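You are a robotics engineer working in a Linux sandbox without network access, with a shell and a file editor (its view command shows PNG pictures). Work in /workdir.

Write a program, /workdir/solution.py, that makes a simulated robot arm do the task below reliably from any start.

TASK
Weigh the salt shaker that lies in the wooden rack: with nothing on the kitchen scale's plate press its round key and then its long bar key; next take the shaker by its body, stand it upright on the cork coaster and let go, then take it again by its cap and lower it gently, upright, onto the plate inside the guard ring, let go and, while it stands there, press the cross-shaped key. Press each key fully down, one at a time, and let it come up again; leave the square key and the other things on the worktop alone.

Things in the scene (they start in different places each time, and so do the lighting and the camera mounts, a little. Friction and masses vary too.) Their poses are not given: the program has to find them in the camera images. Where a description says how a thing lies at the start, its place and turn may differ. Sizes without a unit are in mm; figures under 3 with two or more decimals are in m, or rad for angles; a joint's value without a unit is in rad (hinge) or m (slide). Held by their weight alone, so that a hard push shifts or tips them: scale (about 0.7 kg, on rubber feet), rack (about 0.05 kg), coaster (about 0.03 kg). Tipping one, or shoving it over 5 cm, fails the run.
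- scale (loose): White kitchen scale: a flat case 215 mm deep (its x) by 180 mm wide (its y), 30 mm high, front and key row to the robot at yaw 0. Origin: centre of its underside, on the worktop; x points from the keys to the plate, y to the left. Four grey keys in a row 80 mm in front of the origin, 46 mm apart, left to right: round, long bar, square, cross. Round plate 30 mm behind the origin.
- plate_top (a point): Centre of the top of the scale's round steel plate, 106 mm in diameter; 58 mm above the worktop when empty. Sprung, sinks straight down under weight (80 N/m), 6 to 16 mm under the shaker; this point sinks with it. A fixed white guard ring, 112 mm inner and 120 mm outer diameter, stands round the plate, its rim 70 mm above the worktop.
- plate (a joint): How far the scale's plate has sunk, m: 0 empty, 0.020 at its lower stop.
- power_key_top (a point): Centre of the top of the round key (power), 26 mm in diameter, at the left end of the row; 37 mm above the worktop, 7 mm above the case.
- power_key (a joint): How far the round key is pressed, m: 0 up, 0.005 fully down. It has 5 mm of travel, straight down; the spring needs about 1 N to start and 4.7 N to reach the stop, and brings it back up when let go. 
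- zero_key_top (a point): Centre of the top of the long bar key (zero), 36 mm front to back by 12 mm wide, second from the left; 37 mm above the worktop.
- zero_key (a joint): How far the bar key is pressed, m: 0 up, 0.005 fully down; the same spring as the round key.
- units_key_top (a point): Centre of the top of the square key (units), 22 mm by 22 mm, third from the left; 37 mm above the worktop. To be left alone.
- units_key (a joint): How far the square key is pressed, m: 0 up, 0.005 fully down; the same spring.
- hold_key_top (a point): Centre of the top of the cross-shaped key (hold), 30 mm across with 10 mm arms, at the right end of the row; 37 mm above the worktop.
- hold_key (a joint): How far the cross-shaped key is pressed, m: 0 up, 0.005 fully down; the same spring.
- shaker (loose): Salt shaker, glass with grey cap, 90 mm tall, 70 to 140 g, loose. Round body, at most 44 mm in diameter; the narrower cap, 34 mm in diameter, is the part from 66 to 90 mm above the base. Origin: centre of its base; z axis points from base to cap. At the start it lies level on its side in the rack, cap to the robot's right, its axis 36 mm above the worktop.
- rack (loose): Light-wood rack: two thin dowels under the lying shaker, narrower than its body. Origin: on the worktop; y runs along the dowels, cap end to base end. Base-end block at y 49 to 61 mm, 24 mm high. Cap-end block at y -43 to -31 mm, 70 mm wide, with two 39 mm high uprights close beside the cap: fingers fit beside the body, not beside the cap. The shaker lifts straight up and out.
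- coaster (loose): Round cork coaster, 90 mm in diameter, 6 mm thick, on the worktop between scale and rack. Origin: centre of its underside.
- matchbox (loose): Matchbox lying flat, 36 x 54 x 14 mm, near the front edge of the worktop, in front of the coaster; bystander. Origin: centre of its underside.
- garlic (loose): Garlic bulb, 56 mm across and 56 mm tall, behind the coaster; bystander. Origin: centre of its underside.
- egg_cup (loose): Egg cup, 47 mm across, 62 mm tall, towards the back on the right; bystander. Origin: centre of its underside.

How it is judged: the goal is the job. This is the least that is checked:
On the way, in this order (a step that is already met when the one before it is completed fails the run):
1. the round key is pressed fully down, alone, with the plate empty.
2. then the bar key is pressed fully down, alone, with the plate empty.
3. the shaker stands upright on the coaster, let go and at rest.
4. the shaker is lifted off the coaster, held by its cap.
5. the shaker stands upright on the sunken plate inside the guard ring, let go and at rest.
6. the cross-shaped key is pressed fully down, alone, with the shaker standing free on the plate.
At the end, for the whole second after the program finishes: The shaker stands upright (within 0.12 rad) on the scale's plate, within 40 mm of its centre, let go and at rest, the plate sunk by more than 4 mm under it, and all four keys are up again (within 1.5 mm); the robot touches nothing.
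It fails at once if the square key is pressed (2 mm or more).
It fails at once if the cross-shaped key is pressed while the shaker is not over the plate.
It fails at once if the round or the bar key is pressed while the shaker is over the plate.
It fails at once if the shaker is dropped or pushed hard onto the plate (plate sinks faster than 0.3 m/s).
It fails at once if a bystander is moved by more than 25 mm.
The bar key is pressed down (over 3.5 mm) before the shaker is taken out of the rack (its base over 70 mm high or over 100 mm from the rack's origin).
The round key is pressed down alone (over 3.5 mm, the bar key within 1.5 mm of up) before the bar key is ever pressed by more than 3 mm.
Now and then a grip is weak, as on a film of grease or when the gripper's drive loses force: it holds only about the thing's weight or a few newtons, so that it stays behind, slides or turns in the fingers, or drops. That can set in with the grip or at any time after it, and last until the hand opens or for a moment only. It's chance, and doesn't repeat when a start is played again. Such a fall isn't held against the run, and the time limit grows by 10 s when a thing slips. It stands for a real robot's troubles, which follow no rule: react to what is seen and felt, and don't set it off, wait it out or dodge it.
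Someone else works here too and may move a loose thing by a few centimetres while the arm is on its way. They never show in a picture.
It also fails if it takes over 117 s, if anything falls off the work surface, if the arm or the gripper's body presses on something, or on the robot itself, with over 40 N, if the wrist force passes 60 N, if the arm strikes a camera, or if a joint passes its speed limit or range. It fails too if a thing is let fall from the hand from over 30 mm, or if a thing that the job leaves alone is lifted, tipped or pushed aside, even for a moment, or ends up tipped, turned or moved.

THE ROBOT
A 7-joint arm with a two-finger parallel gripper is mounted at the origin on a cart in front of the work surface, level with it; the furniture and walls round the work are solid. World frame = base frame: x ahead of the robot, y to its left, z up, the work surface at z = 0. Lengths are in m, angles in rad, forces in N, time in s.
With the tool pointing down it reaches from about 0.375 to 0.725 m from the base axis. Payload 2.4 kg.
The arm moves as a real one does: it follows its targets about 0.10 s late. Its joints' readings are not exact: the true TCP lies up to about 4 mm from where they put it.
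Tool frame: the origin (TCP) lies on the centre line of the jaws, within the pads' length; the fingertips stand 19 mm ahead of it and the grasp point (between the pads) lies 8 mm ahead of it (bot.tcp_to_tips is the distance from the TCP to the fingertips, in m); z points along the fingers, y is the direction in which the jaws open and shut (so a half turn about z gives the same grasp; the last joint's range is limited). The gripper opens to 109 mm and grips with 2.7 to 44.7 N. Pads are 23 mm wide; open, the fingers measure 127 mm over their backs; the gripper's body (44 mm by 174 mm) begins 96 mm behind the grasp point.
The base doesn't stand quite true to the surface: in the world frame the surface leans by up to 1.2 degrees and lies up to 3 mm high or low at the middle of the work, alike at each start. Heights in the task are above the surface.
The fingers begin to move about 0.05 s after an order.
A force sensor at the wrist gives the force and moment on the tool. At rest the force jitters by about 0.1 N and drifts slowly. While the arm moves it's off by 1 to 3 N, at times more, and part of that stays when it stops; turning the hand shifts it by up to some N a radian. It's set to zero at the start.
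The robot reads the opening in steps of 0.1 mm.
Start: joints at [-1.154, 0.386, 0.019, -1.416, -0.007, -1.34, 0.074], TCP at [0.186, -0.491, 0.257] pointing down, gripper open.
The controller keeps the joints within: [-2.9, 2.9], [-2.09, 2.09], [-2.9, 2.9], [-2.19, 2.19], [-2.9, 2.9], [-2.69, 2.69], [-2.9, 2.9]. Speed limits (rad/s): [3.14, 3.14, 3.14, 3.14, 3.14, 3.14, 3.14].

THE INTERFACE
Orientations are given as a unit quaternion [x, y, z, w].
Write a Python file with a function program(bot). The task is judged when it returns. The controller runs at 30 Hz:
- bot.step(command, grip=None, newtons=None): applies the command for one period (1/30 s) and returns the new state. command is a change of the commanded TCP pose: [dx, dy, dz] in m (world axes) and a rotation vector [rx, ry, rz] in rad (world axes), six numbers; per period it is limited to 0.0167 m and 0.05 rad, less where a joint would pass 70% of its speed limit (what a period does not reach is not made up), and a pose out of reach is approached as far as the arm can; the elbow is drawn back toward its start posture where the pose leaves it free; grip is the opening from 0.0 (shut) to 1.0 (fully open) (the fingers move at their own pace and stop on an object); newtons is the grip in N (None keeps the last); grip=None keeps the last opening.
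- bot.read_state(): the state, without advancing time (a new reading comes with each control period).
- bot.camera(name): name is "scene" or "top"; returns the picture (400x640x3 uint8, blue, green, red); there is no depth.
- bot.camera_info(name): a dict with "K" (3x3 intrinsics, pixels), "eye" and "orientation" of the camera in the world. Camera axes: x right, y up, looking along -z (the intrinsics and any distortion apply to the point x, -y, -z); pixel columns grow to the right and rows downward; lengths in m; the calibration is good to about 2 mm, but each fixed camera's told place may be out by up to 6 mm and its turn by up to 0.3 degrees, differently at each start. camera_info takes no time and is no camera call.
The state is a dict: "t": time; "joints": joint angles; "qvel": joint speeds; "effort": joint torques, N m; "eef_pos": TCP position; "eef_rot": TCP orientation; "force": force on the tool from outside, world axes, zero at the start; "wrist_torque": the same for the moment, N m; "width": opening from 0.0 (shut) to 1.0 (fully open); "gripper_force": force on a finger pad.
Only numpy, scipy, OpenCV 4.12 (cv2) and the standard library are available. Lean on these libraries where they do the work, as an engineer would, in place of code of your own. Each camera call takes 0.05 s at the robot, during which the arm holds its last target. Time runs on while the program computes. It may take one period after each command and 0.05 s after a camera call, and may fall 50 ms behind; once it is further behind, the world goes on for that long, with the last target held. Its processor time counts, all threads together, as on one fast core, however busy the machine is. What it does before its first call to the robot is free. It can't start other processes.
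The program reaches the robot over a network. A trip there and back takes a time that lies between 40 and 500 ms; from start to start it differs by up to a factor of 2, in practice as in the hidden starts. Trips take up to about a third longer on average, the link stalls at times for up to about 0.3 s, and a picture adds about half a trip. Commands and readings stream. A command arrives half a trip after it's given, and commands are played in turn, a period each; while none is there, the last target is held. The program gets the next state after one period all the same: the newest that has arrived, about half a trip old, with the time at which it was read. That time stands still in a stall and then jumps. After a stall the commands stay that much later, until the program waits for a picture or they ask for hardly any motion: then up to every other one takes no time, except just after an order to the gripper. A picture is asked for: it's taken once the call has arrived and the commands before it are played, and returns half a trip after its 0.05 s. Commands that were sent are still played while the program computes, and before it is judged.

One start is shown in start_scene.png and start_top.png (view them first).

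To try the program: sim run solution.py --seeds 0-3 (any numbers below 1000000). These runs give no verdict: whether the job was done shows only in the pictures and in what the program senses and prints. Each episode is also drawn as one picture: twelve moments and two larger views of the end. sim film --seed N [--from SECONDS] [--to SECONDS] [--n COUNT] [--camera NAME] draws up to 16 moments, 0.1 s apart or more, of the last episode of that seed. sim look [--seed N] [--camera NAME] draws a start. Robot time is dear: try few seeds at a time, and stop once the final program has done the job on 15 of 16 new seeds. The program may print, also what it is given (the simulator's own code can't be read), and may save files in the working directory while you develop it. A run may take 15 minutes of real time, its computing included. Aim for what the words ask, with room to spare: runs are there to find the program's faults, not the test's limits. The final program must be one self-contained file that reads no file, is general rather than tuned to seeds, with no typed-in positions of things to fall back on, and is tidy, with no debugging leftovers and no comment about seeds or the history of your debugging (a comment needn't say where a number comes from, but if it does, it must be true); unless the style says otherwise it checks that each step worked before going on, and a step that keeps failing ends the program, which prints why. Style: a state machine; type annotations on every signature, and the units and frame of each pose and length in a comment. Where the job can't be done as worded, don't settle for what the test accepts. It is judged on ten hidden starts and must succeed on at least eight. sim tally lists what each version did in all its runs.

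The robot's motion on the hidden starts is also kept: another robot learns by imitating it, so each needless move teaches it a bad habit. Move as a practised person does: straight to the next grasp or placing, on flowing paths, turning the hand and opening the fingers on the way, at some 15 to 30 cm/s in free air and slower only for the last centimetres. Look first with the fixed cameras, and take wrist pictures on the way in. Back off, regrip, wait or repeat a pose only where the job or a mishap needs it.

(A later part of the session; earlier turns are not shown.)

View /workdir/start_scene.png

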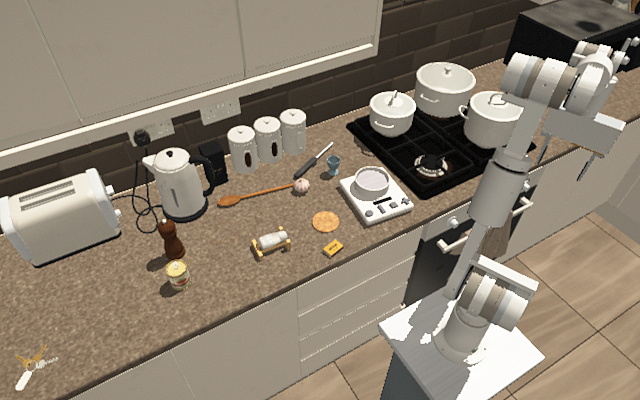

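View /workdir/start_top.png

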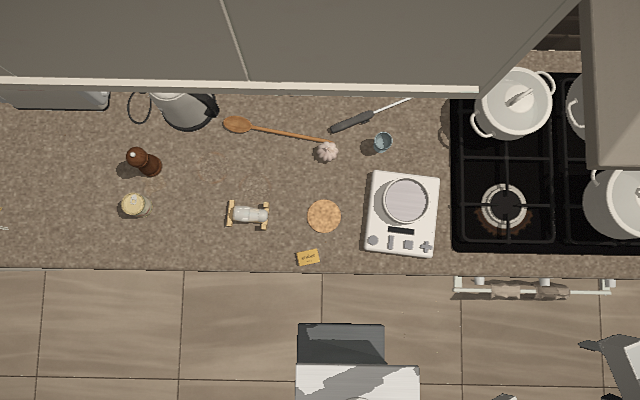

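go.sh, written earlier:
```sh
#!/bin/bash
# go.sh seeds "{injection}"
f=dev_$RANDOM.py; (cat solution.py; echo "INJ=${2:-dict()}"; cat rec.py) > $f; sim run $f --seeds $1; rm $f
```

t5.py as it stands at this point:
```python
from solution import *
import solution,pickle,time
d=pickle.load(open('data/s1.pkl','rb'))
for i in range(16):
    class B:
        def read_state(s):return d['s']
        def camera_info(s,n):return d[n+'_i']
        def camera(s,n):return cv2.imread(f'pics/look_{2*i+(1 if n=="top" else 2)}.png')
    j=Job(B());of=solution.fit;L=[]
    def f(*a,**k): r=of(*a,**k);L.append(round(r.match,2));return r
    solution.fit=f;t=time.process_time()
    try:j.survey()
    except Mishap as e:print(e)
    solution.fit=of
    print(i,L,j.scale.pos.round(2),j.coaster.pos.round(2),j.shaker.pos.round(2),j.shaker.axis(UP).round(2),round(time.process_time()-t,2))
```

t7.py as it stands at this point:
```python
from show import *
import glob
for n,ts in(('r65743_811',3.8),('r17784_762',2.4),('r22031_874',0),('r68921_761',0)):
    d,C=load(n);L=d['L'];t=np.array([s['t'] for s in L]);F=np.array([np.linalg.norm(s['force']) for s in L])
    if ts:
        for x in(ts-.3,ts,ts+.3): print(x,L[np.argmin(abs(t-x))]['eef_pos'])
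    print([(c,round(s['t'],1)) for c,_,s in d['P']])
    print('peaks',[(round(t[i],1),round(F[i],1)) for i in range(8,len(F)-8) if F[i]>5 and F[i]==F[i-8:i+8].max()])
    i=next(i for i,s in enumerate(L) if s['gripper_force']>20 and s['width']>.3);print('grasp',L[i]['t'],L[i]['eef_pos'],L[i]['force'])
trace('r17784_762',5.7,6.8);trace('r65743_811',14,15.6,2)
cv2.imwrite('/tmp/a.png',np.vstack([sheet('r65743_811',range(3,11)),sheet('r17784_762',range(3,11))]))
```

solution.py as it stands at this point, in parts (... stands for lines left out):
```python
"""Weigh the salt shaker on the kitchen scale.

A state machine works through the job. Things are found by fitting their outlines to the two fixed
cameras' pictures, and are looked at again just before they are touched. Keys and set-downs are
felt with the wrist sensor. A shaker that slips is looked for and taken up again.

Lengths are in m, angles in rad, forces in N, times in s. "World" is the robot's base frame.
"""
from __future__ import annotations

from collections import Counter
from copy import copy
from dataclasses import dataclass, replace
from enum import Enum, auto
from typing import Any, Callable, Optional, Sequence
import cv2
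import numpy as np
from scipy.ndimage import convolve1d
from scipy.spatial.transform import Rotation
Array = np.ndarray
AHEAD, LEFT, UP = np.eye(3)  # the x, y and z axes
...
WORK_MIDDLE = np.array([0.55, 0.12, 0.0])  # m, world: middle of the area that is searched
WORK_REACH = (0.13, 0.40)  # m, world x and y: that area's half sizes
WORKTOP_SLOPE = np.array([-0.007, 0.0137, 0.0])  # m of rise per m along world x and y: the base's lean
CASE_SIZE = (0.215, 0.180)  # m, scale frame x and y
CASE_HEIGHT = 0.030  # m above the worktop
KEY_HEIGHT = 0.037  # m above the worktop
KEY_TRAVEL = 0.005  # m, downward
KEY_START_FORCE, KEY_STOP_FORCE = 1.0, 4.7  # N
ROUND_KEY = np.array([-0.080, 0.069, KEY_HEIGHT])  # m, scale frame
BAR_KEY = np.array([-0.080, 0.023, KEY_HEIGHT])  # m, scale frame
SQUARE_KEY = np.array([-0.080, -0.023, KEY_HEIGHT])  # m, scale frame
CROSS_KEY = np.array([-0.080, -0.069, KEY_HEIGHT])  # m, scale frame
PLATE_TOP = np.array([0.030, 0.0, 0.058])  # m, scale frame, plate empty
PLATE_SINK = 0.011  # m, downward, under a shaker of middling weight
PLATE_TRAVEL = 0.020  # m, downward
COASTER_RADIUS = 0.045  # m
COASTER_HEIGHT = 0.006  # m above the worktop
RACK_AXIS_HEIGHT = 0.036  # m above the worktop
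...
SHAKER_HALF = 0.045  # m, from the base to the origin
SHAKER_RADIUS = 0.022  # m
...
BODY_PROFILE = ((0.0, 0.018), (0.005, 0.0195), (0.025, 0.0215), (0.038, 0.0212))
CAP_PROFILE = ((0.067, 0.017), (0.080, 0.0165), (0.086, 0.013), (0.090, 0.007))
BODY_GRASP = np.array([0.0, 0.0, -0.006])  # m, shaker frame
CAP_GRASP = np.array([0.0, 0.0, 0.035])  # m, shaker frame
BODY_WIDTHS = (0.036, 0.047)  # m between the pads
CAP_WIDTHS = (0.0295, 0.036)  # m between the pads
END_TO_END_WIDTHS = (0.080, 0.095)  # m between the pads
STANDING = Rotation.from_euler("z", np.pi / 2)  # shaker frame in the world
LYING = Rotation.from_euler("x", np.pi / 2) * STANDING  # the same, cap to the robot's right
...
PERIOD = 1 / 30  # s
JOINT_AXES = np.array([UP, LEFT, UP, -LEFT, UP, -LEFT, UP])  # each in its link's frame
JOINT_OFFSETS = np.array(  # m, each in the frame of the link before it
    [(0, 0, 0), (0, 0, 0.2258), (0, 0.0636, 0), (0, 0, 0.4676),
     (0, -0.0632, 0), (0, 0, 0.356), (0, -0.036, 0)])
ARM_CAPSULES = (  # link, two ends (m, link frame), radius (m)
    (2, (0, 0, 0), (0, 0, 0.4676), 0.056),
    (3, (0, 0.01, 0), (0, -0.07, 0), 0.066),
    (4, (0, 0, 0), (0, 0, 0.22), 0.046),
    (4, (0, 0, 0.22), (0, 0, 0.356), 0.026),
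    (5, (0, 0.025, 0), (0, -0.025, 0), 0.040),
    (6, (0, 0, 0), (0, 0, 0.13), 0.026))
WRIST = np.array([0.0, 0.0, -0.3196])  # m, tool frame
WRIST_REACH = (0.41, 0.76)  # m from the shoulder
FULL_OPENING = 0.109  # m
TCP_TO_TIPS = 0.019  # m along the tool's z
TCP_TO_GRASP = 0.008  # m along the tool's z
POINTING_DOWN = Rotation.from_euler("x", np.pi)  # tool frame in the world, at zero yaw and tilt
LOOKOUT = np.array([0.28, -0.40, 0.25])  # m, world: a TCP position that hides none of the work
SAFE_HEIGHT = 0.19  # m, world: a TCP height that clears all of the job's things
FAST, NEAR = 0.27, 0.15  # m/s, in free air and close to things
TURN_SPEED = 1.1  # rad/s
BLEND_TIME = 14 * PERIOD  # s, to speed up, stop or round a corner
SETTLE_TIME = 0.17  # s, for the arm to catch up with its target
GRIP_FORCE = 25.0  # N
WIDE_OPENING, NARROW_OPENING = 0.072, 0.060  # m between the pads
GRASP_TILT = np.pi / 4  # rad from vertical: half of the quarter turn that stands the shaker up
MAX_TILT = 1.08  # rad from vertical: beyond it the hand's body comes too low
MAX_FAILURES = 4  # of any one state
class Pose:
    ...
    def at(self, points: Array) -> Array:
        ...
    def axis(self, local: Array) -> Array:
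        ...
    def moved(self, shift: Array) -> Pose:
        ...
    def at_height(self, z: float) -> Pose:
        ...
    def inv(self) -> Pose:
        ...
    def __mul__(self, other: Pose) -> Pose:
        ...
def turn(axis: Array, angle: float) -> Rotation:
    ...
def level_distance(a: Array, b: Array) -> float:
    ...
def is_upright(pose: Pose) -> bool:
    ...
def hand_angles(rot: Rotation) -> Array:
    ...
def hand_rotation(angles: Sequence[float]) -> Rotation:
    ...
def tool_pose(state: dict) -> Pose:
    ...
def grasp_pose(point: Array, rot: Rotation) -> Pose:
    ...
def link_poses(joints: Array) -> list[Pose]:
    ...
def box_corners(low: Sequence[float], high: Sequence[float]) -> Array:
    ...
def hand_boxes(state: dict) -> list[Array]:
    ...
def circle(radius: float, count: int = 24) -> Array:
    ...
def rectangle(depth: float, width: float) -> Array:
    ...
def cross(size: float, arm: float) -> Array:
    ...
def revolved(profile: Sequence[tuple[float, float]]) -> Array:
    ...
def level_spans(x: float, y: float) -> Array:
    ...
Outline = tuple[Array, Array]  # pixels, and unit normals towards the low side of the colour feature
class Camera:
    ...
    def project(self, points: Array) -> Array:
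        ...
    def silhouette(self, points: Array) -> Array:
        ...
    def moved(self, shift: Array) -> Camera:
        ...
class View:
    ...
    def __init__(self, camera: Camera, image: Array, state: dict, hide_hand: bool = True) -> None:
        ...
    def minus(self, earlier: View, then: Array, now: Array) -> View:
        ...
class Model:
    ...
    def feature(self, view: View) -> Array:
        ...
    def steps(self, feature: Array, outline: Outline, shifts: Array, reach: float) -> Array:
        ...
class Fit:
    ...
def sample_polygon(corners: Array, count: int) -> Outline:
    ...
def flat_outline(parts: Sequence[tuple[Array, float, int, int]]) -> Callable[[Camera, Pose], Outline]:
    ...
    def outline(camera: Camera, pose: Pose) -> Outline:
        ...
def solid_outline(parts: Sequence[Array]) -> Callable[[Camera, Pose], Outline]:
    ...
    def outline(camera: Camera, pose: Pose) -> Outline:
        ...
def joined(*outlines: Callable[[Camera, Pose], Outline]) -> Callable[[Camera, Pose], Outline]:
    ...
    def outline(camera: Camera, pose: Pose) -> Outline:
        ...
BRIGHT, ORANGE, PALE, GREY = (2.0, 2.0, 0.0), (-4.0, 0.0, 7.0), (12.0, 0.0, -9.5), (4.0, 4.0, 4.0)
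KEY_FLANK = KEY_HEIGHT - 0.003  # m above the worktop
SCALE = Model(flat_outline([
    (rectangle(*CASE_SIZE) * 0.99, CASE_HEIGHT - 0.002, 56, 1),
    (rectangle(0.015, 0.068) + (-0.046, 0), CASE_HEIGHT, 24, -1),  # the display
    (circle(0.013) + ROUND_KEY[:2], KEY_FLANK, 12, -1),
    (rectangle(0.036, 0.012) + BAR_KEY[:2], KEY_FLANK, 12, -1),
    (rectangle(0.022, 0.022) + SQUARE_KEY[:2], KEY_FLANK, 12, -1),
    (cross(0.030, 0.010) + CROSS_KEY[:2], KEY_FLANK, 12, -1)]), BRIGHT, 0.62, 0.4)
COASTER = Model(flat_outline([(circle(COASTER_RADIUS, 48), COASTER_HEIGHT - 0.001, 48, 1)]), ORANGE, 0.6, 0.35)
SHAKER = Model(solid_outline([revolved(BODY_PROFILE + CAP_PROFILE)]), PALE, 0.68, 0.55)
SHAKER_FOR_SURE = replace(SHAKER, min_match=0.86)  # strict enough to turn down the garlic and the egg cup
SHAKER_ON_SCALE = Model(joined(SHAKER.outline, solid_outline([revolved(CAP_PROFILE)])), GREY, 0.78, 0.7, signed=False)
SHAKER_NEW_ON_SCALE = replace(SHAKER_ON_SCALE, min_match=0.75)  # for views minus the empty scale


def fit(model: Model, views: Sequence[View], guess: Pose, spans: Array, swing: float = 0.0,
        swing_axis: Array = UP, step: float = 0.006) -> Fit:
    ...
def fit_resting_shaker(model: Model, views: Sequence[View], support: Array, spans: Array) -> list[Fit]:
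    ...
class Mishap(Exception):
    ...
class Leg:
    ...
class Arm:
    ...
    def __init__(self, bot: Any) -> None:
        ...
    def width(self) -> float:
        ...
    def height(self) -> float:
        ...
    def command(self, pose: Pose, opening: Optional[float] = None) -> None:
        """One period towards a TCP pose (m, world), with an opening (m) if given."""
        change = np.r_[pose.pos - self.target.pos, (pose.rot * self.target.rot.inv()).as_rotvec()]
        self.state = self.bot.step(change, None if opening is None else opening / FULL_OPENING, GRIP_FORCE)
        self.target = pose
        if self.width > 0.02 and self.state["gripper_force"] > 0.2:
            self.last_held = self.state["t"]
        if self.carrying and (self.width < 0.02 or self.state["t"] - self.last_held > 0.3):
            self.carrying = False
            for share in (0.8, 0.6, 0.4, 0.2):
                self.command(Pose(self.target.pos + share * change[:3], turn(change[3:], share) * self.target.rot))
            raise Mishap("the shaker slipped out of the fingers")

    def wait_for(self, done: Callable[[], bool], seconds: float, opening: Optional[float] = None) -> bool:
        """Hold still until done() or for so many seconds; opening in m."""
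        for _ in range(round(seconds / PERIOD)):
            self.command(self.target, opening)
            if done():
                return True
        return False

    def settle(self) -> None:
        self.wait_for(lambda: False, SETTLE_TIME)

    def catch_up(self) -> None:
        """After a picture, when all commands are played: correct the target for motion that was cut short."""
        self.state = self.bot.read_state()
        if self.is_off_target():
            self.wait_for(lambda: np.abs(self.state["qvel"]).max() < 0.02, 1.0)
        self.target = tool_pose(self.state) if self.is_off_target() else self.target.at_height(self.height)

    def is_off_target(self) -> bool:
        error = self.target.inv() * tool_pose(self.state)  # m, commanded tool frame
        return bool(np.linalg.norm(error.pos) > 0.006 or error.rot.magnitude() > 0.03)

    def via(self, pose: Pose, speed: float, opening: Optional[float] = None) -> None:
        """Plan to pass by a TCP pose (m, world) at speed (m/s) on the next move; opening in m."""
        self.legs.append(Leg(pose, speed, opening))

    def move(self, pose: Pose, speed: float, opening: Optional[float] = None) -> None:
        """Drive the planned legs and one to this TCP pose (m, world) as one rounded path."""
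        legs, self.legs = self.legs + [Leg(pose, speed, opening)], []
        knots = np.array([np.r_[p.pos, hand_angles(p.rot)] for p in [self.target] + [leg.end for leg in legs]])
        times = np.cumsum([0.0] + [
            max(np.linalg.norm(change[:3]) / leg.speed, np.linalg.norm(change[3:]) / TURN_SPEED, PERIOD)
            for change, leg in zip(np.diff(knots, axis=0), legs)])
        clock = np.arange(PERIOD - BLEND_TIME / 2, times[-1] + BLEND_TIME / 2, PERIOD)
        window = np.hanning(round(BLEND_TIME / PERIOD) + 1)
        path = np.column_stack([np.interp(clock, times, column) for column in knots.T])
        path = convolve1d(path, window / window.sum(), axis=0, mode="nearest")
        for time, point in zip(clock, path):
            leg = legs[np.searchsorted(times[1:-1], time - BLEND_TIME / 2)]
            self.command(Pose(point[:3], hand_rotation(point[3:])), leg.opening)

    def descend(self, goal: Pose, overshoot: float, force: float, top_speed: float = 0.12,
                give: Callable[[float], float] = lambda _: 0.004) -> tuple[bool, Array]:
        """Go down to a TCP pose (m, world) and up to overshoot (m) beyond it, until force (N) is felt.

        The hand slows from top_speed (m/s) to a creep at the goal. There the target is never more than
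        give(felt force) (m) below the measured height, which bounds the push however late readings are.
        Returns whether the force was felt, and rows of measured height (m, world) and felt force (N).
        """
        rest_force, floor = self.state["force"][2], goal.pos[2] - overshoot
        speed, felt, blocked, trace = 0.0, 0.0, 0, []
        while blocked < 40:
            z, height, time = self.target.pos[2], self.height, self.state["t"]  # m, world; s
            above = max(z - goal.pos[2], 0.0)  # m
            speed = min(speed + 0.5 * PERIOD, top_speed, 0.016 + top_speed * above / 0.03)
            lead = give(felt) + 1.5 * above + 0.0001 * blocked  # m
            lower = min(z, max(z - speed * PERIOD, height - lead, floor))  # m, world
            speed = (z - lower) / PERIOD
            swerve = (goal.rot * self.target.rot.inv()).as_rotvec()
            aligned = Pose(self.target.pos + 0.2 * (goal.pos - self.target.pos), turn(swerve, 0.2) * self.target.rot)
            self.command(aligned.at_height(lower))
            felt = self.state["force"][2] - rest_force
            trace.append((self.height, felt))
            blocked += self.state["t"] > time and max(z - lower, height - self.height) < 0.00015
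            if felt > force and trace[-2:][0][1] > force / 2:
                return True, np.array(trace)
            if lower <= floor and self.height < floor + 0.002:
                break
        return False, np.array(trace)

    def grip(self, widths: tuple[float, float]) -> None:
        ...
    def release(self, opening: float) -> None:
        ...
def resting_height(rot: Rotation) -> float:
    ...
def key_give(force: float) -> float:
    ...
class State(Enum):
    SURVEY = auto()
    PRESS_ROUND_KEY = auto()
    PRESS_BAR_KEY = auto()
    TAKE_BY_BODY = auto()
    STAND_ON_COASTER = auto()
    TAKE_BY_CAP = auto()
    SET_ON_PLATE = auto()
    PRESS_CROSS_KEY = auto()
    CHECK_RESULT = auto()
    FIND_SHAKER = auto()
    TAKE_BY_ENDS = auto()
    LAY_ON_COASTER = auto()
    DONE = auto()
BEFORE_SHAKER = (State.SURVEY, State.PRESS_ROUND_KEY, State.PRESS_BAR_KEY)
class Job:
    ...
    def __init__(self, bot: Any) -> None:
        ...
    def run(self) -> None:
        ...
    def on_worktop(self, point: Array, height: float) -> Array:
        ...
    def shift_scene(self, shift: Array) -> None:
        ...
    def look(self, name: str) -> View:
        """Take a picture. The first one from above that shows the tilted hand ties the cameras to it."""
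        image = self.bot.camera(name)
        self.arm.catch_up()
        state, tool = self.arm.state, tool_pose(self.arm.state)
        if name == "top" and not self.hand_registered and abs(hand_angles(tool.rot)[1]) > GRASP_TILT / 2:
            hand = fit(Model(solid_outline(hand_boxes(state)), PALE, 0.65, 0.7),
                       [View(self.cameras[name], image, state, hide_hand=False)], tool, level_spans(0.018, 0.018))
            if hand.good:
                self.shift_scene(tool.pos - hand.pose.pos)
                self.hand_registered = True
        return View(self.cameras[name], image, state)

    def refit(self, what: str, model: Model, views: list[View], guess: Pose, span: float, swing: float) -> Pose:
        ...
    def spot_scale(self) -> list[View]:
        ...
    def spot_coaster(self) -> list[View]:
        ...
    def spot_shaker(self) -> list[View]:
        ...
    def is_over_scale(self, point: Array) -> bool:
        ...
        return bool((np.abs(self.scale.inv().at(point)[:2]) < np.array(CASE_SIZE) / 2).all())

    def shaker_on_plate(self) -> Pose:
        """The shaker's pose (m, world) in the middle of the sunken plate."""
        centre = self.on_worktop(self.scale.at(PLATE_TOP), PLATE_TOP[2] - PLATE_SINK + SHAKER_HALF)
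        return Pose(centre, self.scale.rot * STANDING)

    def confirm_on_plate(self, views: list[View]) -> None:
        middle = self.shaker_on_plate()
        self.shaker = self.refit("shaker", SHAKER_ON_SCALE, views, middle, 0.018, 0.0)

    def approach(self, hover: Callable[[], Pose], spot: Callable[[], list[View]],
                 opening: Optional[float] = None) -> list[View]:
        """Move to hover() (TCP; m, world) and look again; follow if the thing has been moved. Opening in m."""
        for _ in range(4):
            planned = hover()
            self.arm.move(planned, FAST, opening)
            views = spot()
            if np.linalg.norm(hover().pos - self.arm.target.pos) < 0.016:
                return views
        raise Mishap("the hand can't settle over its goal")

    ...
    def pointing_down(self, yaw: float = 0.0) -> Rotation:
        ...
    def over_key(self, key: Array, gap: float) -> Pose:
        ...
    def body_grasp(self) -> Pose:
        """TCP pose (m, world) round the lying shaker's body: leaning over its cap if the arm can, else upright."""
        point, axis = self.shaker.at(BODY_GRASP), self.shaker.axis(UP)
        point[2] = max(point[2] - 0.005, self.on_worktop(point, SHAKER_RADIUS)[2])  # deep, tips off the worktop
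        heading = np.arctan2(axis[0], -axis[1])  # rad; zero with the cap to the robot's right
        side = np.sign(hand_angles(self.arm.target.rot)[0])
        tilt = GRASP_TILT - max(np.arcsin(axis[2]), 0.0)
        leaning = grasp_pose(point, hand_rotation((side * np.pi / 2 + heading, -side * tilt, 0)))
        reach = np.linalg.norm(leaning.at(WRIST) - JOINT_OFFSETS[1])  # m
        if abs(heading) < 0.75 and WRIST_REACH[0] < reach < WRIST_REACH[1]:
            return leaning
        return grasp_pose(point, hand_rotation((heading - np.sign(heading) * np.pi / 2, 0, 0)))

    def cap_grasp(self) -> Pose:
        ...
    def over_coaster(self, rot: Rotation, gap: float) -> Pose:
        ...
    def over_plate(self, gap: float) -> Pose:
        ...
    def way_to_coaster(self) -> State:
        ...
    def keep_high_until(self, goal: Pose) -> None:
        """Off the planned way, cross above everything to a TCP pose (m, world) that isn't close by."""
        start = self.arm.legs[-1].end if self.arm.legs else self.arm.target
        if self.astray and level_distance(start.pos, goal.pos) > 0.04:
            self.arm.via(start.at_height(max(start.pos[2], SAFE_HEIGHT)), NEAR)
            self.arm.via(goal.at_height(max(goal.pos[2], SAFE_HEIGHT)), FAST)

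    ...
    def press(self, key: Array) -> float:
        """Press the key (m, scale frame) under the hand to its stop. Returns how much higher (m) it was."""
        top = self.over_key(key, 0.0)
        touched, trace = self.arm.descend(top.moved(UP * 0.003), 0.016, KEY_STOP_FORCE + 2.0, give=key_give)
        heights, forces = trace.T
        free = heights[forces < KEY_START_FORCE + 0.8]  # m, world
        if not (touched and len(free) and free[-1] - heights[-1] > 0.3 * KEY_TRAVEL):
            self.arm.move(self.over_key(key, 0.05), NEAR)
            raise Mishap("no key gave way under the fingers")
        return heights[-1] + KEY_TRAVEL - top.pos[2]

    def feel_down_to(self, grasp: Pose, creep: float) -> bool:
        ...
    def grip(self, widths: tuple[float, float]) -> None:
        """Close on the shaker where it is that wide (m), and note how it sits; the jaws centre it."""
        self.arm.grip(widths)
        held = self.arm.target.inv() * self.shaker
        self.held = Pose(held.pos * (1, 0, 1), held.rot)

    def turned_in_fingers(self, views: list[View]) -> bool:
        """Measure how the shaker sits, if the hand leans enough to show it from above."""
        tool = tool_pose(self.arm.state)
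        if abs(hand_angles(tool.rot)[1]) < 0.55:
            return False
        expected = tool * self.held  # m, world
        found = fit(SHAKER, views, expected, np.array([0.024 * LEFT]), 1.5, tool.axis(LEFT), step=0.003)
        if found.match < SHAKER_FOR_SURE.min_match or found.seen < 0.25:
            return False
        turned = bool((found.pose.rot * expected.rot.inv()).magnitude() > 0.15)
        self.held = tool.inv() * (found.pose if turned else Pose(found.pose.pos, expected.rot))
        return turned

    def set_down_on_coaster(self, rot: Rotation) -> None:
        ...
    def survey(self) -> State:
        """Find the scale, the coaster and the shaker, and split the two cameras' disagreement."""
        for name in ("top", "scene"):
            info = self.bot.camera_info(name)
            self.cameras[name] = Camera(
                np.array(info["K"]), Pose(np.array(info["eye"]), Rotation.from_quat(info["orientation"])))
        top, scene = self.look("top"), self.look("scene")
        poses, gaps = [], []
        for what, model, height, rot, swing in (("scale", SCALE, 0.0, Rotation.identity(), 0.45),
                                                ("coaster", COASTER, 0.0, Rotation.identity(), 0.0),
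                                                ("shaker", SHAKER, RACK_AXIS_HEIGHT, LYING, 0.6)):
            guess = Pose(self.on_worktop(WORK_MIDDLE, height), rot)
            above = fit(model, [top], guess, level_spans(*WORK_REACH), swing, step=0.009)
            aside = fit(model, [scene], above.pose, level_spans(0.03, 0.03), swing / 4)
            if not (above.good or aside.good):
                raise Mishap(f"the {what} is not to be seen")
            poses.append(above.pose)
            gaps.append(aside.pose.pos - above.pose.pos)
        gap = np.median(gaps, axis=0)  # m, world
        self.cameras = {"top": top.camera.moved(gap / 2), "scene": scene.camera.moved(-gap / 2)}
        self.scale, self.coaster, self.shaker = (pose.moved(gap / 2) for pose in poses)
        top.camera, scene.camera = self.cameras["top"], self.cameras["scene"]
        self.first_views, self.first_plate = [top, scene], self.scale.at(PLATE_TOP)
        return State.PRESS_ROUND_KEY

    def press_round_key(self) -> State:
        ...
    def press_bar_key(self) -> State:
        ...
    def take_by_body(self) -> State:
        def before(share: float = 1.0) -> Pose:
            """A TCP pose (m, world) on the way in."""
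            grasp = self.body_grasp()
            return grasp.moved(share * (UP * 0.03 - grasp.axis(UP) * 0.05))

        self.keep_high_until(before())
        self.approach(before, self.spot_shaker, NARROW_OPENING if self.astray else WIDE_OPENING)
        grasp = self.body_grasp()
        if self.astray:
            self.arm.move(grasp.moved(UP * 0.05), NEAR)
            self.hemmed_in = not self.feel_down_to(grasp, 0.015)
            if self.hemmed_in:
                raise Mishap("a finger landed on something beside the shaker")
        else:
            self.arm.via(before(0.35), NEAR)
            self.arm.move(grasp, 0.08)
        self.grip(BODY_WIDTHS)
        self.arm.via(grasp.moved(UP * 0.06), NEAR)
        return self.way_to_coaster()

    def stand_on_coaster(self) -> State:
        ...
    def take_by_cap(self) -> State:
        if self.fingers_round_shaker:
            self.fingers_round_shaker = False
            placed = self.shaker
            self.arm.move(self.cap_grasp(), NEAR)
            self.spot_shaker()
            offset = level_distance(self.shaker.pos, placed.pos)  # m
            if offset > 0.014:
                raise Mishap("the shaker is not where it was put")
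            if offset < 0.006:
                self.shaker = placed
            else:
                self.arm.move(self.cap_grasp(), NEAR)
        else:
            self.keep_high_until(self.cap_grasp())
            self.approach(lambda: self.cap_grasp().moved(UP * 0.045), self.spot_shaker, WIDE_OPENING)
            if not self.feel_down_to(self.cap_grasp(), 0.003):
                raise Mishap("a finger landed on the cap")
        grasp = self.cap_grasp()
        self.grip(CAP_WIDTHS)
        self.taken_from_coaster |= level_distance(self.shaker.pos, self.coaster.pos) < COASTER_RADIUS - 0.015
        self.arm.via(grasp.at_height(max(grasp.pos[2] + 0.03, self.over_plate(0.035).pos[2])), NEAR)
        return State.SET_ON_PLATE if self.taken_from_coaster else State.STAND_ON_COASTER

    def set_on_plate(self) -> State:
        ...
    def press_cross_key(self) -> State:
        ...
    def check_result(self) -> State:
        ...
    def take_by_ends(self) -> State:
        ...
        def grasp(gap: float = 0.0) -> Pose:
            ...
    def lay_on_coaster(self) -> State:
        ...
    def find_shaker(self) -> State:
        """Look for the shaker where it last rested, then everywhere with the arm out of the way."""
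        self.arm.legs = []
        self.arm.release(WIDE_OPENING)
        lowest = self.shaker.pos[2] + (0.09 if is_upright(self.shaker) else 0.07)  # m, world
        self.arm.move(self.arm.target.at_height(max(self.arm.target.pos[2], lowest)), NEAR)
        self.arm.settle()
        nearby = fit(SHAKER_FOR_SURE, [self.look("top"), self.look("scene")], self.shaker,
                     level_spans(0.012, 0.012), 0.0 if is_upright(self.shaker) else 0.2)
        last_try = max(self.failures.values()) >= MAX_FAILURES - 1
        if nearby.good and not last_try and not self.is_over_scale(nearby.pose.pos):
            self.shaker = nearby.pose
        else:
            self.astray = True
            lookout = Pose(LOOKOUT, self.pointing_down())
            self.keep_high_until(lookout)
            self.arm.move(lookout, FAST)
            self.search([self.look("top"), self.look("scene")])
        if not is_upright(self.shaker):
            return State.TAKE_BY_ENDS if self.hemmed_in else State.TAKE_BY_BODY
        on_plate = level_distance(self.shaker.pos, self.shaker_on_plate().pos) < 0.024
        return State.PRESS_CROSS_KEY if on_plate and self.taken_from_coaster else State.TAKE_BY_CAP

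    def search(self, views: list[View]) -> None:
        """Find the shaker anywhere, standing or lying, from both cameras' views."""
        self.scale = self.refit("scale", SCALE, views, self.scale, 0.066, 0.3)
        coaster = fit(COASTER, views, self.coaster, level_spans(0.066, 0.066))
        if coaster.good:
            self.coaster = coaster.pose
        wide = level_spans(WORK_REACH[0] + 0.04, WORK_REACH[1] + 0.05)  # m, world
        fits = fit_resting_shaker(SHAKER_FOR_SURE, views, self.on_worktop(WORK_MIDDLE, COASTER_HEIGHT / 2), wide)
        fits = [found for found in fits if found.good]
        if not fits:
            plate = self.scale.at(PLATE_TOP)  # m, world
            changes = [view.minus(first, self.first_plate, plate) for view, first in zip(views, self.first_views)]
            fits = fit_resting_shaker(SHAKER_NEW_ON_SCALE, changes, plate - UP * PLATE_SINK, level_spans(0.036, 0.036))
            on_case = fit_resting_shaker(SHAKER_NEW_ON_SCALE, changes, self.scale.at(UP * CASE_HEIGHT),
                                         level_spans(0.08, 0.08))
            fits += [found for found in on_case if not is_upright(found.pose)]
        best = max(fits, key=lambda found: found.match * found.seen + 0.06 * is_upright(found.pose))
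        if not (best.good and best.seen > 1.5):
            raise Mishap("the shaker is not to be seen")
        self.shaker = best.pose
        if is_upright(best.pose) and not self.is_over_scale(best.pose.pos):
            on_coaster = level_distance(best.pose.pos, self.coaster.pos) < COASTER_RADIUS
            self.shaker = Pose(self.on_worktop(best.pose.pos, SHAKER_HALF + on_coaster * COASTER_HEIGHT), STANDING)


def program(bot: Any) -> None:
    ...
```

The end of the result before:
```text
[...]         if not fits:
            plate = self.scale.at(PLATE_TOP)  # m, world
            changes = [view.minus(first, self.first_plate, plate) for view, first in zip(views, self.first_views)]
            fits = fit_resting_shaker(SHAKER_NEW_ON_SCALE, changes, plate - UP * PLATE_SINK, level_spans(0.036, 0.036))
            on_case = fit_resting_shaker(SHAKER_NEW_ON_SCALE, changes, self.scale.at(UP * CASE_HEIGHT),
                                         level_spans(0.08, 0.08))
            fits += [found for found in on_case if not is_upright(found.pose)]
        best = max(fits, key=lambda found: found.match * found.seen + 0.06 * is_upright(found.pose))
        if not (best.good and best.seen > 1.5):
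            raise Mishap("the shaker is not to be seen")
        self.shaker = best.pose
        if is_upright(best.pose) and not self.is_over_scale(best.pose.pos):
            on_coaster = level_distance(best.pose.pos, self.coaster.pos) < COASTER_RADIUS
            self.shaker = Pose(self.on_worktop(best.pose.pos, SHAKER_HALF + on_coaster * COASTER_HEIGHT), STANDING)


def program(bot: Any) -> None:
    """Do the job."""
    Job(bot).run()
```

```bash
cd /workdir; python3 - <<'E'
s=open('solution.py').read()
def rep(a,b,n=1):
    global s
    assert s.count(a)==n,(a,s.count(a)); s=s.replace(a,b)
rep("SHAKER_FOR_SURE = replace(SHAKER, min_match=0.86)  # strict enough to turn down the garlic and the egg cup","SHAKER_FOR_SURE = replace(SHAKER, min_match=0.86, min_seen=0.45)  # turns down the garlic and the egg cup")
rep("""        rest_force, floor = self.state["force"][2], goal.pos[2] - overshoot
""","""        rest_force, floor = self.state["force"][2], goal.pos[2] - overshoot  # N; m, world
""")
rep("""            aligned = Pose(self.target.pos + 0.2 * (goal.pos - self.target.pos), turn(swerve, 0.2) * self.target.rot)
            self.command(aligned.at_height(lower))
""","""            aligned = self.target.pos + 0.2 * (goal.pos - self.target.pos)  # m, world
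            self.command(Pose(aligned, turn(swerve, 0.2) * self.target.rot).at_height(lower))
""")
rep("self.target.rot.inv()).as_rotvec()\n            aligned","self.target.rot.inv()).as_rotvec()  # rad, world\n            aligned")
rep("            blocked += self","            # While the arm stands without the force being reached, the push is allowed to grow.\n            blocked += self")
rep("            if felt > force and trace[-2:][0][1] > force / 2:","            if felt > force and all(earlier > force / 2 for _, earlier in trace[-2:]):")
rep("    def settle(self) -> None:\n",'    def settle(self) -> None:\n        """Let the arm come to rest, so that a picture agrees with the joints\' readings."""\n')
rep("    def is_off_target(self) -> bool:\n",'    def is_off_target(self) -> bool:\n        """Whether the arm is further from its target than servo error explains."""\n')
rep("    def confirm_on_plate(self, views: list[View]) -> None:\n        middle = self.shaker_on_plate()\n",'    def confirm_on_plate(self, views: list[View]) -> None:\n        """Check that the shaker stands near the plate\'s middle."""\n        middle = self.shaker_on_plate()  # m, world\n')
rep("            planned = hover()\n            self.arm.move(planned, FAST, opening)","            self.arm.move(hover(), FAST, opening)")
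rep("        top = self.over_key(key, 0.0)\n","        top = self.over_key(key, 0.0)  # TCP; m, world\n")
rep("        held = self.arm.target.inv() * self.shaker\n","        held = self.arm.target.inv() * self.shaker  # m, tool frame\n")
rep("        tool = tool_pose(self.arm.state)\n","        tool = tool_pose(self.arm.state)  # m, world\n")
rep("state, tool = self.arm.state, tool_pose(self.arm.state)\n","state, tool = self.arm.state, tool_pose(self.arm.state)  # tool: m, world\n")
rep("        poses, gaps = [], []\n","        poses, gaps = [], []  # m, world\n")
rep("height), rot)\n            above","height), rot)  # m, world\n            above")
rep("grasp = self.body_grasp()\n","grasp = self.body_grasp()  # TCP; m, world\n",2)
rep("grasp = self.cap_grasp()\n","grasp = self.cap_grasp()  # TCP; m, world\n")
rep("placed = self.shaker\n","placed = self.shaker  # m, world\n")
rep("lookout = Pose(LOOKOUT, self.pointing_down())\n","lookout = Pose(LOOKOUT, self.pointing_down())  # TCP; m, world\n")
rep("else self.arm.target\n","else self.arm.target  # TCP; m, world\n")
rep("self.shaker.at(BODY_GRASP), self.shaker.axis(UP)\n","self.shaker.at(BODY_GRASP), self.shaker.axis(UP)  # m, world\n")
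rep("        knots = np.array(","        # Knots and path rows: TCP position (m, world), then yaw, tilt and roll (rad).\n        knots = np.array(")
rep("        best = max(fits, key","        # White on white, a lying outline can mimic a standing one, so a near tie goes to standing.\n        best = max(fits, key")
rep('"World" is the robot\'s base frame.\n','"World" is the robot\'s base frame;\nbare lengths in the motion code are clearances and tolerances along its axes.\n')
open('solution.py','w').write(s)
E
awk 'length>120{print FILENAME": "FNR}' solution.py; python3 -c "import solution"; sim run solution.py --seeds 100-107
```

```text
seed 100: ran (33.47 s, 0.12 s of it while the program computed)
  peaks (forces smoothed over 0.04 s; joint_speed as a share of its limit): {'wrist_N': 9.72, 'joint_speed': 0.48}
  printed:
    Done after 32.1 s: the shaker stands on the plate, the cross key was pressed.
seed 101: ran (28.07 s, 0.12 s of it while the program computed)
  peaks (forces smoothed over 0.04 s; joint_speed as a share of its limit): {'wrist_N': 18.81, 'joint_speed': 0.36}
  printed:
    Done after 26.7 s: the shaker stands on the plate, the cross key was pressed.
seed 102: ran (36.5 s, 0.16 s of it while the program computed)
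  peaks (forces smoothed over 0.04 s; joint_speed as a share of its limit): {'wrist_N': 13.64, 'joint_speed': 0.42}; upsets: ['scale was moved 26 mm at 3.9 s']
  printed:
    Done after 35.1 s: the shaker stands on the plate, the cross key was pressed.
seed 103: ran (32.3 s, 0.11 s of it while the program computed)
  peaks (forces smoothed over 0.04 s; joint_speed as a share of its limit): {'wrist_N': 10.87, 'joint_speed': 0.52}; upsets: ['scale was moved 18 mm at 3.6 s']
  printed:
    Done after 30.9 s: the shaker stands on the plate, the cross key was pressed.
seed 104: ran (31.56 s, 0.11 s of it while the program computed)
  peaks (forces smoothed over 0.04 s; joint_speed as a share of its limit): {'wrist_N': 12.21, 'joint_speed': 0.48}
  printed:
    Done after 30.2 s: the shaker stands on the plate, the cross key was pressed.
seed 105: ran (32.07 s, 0.1 s of it while the program computed)
  peaks (forces smoothed over 0.04 s; joint_speed as a share of its limit): {'wrist_N': 17.27, 'joint_speed': 0.37}; upsets: ['scale was moved 29 mm at 2.9 s']
  printed:
    Done after 30.7 s: the shaker stands on the plate, the cross key was pressed.
seed 106: ran (28.91 s, 0.13 s of it while the program computed)
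  peaks (forces smoothed over 0.04 s; joint_speed as a share of its limit): {'wrist_N': 20.39, 'joint_speed': 0.32}
  printed:
    Done after 27.5 s: the shaker stands on the plate, the cross key was pressed.
seed 107: ran (34.32 s, 0.12 s of it while the program computed)
  peaks (forces smoothed over 0.04 s; joint_speed as a share of its limit): {'wrist_N': 10.17, 'joint_speed': 0.5}
  printed:
    Done after 32.9 s: the shaker stands on the plate, the cross key was pressed.
seed 100 drawn, picture: /workdir/pics/film_39_100.png
seed 101 drawn, picture: /workdir/pics/film_39_101.png
seed 102 drawn, picture: /workdir/pics/film_39_102.png
seed 103 drawn, picture: /workdir/pics/film_39_103.png
seed 104 drawn, picture: /workdir/pics/film_39_104.png
seed 105 drawn, picture: /workdir/pics/film_39_105.png
seed 106 drawn, picture: /workdir/pics/film_39_106.png
seed 107 drawn, picture: /workdir/pics/film_39_107.png
8 run
```

```bash
cd /workdir; sim run solution.py --seeds 108-115 | grep -v drawn; sim tally | tail -3; python3 - <<'E'
import cv2,glob,numpy as np
o=[]
for s in range(100,116):
    a=cv2.imread(glob.glob(f'pics/film_*_{s}.png')[0]);b=cv2.resize(a[830:1030,770:1070],None,fx=1.6,fy=1.6,interpolation=cv2.INTER_CUBIC);cv2.putText(b,str(s),(5,20),0,.7,(0,255,255),2);o.append(b)
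cv2.imwrite('/tmp/a.png',np.vstack([np.hstack(o[i:i+4]) for i in range(0,16,4)]))
E
sim film --seed 105 --from 13 --to 28 --n 16 --camera scene
```

View /tmp/a.png

```text
seed 108: ran (35.46 s, 0.11 s of it while the program computed)
  peaks (forces smoothed over 0.04 s; joint_speed as a share of its limit): {'wrist_N': 10.73, 'joint_speed': 0.47}; upsets: ['scale was moved 27 mm at 4.0 s']
  printed:
    Done after 34.0 s: the shaker stands on the plate, the cross key was pressed.
seed 109: ran (31.41 s, 0.15 s of it while the program computed)
  peaks (forces smoothed over 0.04 s; joint_speed as a share of its limit): {'wrist_N': 10.49, 'joint_speed': 0.54}
  printed:
    Done after 30.0 s: the shaker stands on the plate, the cross key was pressed.
seed 110: ran (31.38 s, 0.12 s of it while the program computed)
  peaks (forces smoothed over 0.04 s; joint_speed as a share of its limit): {'wrist_N': 17.04, 'joint_speed': 0.31}
  printed:
    Done after 30.0 s: the shaker stands on the plate, the cross key was pressed.
seed 111: ran (30.45 s, 0.12 s of it while the program computed)
  peaks (forces smoothed over 0.04 s; joint_speed as a share of its limit): {'wrist_N': 9.75, 'joint_speed': 0.51}
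  printed:
    Done after 29.0 s: the shaker stands on the plate, the cross key was pressed.
seed 112: ran (33.49 s, 0.12 s of it while the program computed)
  peaks (forces smoothed over 0.04 s; joint_speed as a share of its limit): {'wrist_N': 11.36, 'joint_speed': 0.54}
  printed:
    Done after 32.1 s: the shaker stands on the plate, the cross key was pressed.
seed 113: ran (31.6 s, 0.09 s of it while the program computed)
  peaks (forces smoothed over 0.04 s; joint_speed as a share of its limit): {'wrist_N': 16.82, 'joint_speed': 0.33}
  printed:
    Done after 30.2 s: the shaker stands on the plate, the cross key was pressed.
seed 114: ran (29.61 s, 0.14 s of it while the program computed)
  peaks (forces smoothed over 0.04 s; joint_speed as a share of its limit): {'wrist_N': 17.78, 'joint_speed': 0.36}
  printed:
    Done after 28.2 s: the shaker stands on the plate, the cross key was pressed.
seed 115: ran (27.87 s, 0.13 s of it while the program computed)
  peaks (forces smoothed over 0.04 s; joint_speed as a share of its limit): {'wrist_N': 16.5, 'joint_speed': 0.41}
  printed:
    Done after 26.5 s: the shaker stands on the plate, the cross key was pressed.
8 run
version 21, dev_16302.py: 1 runs, on seeds 20; peak wrist force 16 N, highest fall 40 mm, largest shift of a thing to be left alone 9 mm
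version 22, dev_22074.py: 1 runs, on seeds 14; peak wrist force 14 N, highest fall 19 mm, largest shift of a thing to be left alone 4 mm
version 23, solution.py as it stands: 16 runs, on seeds 100-115; peak wrist force 20 N, highest fall 0 mm, largest shift of a thing to be left alone 4 mm
picture: /workdir/pics/part_0_105.png
```

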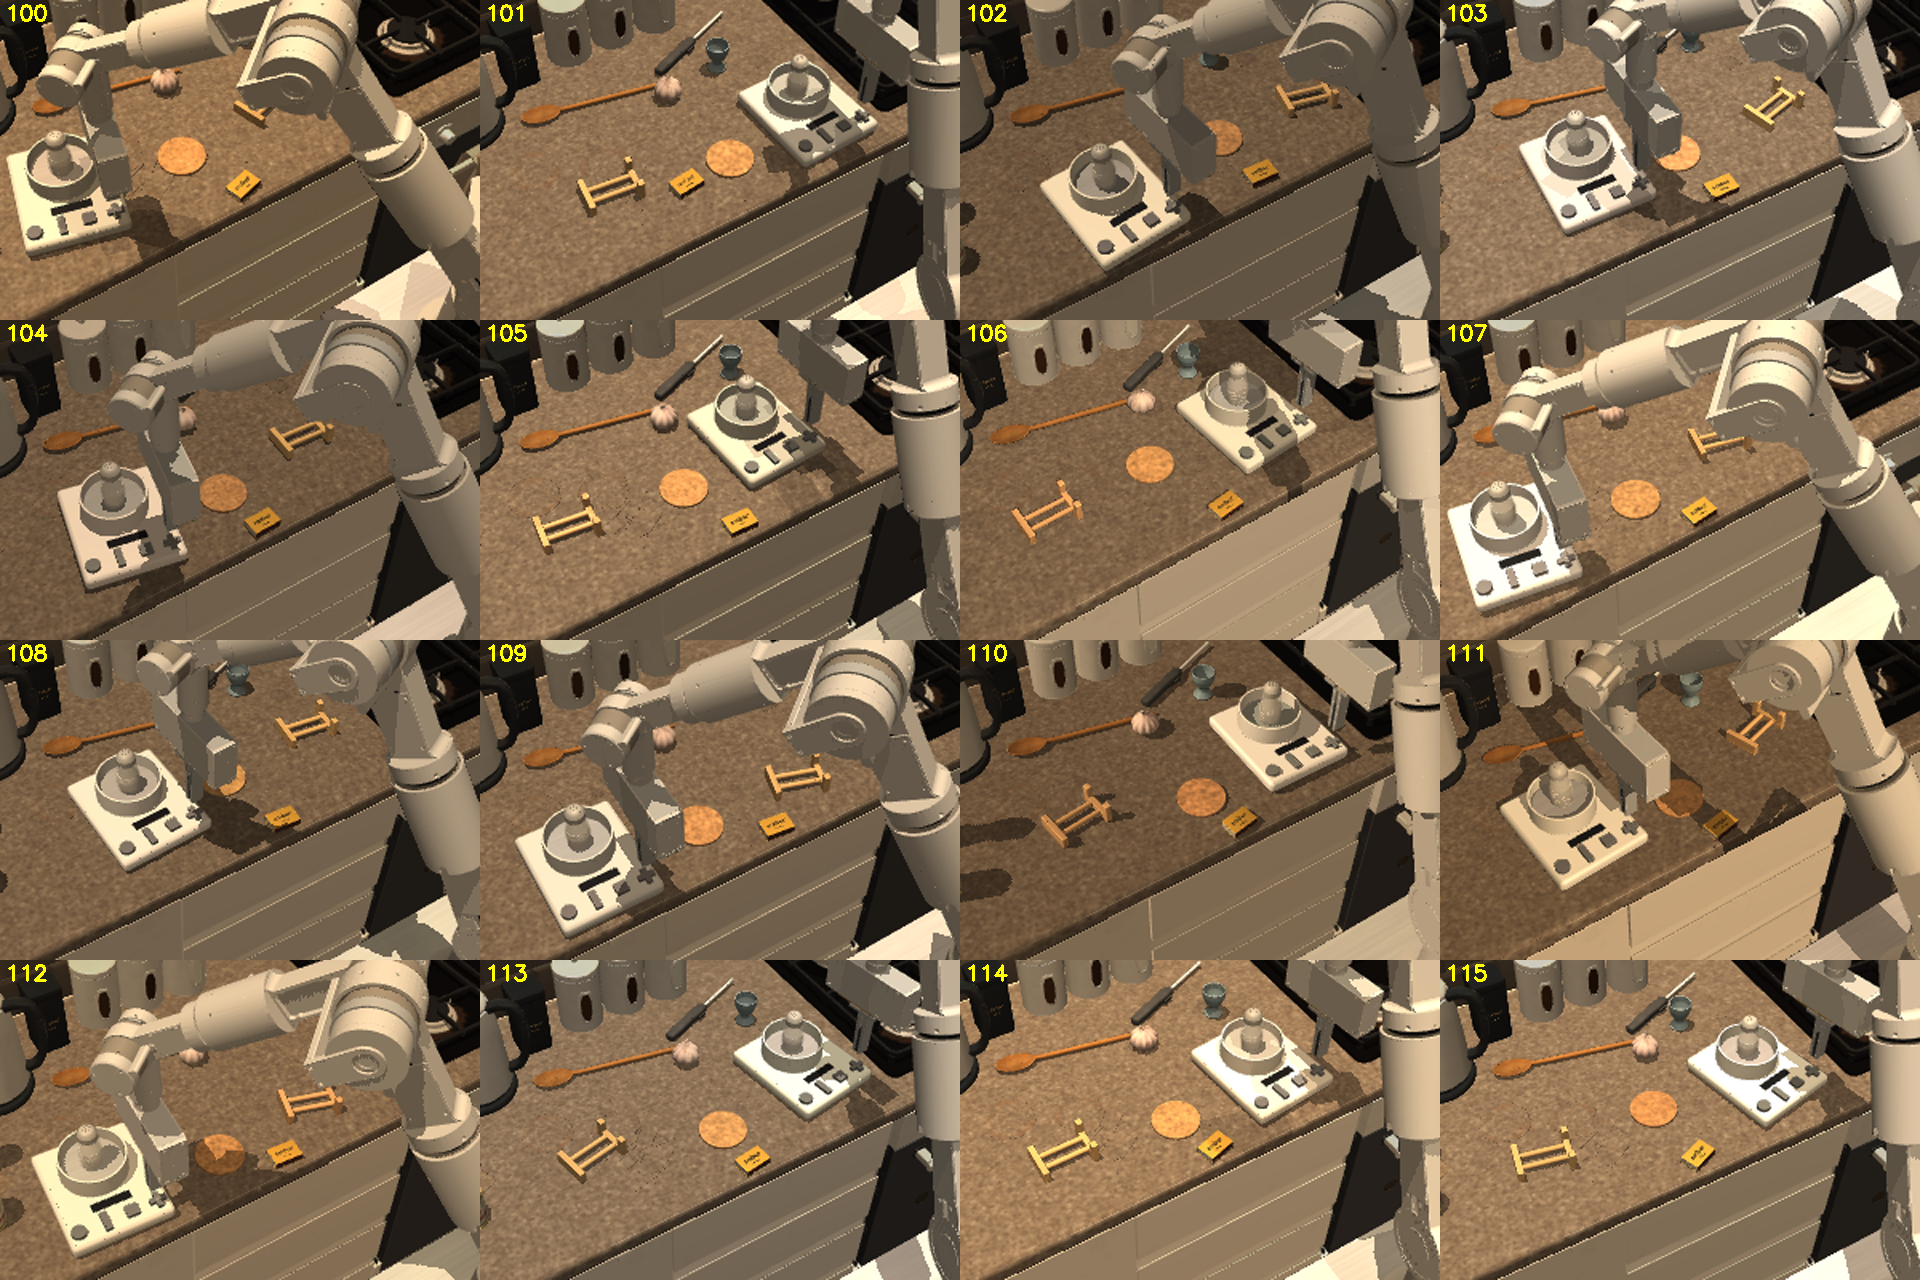

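```bash
cd /workdir; python3 - <<'E'
import pickle,cv2,numpy as np
d=pickle.load(open('data/r63813_1076.pkl','rb'))
a=d['P'][0][1];b=next(p[1] for p in d['P'][3:] if p[0]=='top' and p[2]['eef_pos'][1]<-.38)
sl=np.s_[110:290,190:420];cv2.imwrite('/tmp/a.png',cv2.resize(np.hstack([a[sl],np.clip(cv2.absdiff(a,b)[sl].astype(int)*4,0,255).astype('u1')]),None,fx=3.5,fy=3.5,interpolation=cv2.INTER_CUBIC))
E
mkdir -p dev; mv t[0-9]*.py probe*.py kin.py rect.py vis.py main0.py rec.py show.py go.sh dev.py data dev/; rm -rf __pycache__; ls; sim tally | tail -1
```

View /tmp/a.png

```text
dev
pics
solution.py
start_scene.png
start_top.png
version 23, solution.py as it stands: 16 runs, on seeds 100-115; peak wrist force 20 N, highest fall 0 mm, largest shift of a thing to be left alone 4 mm
```

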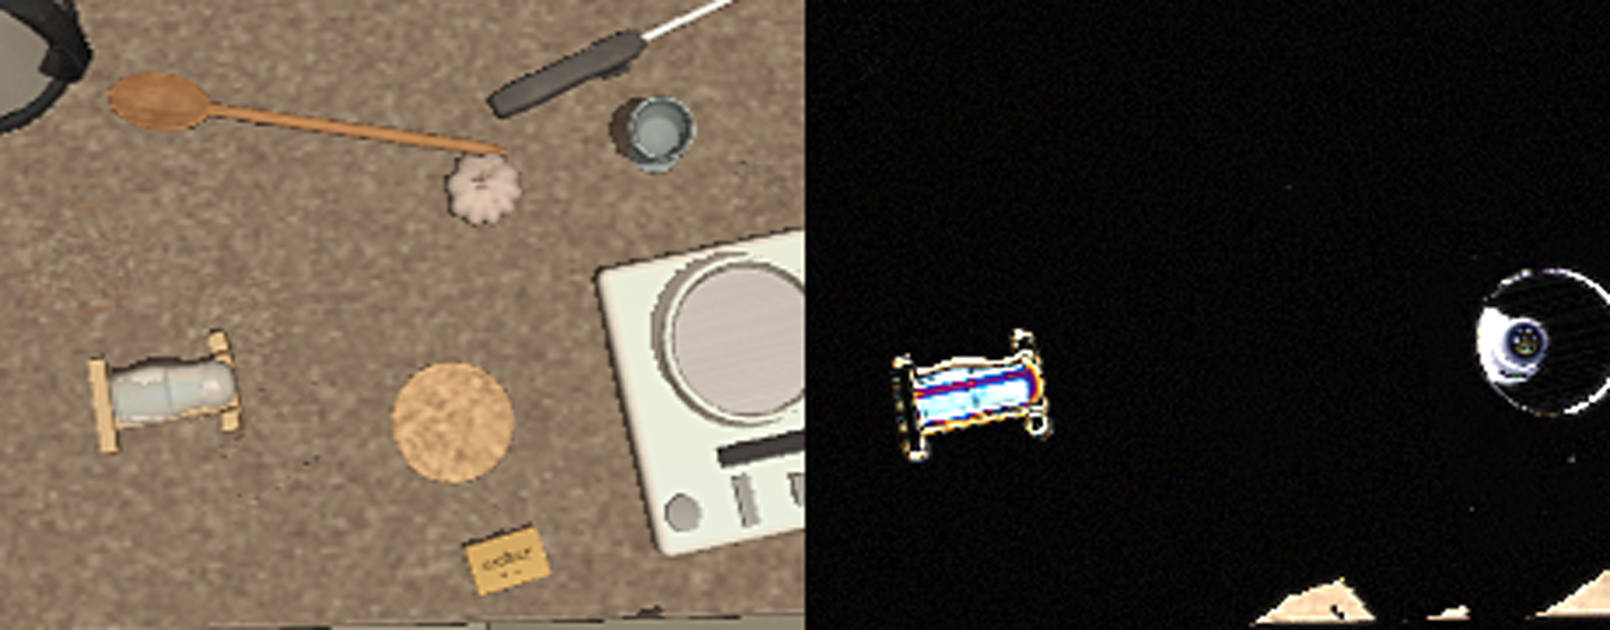

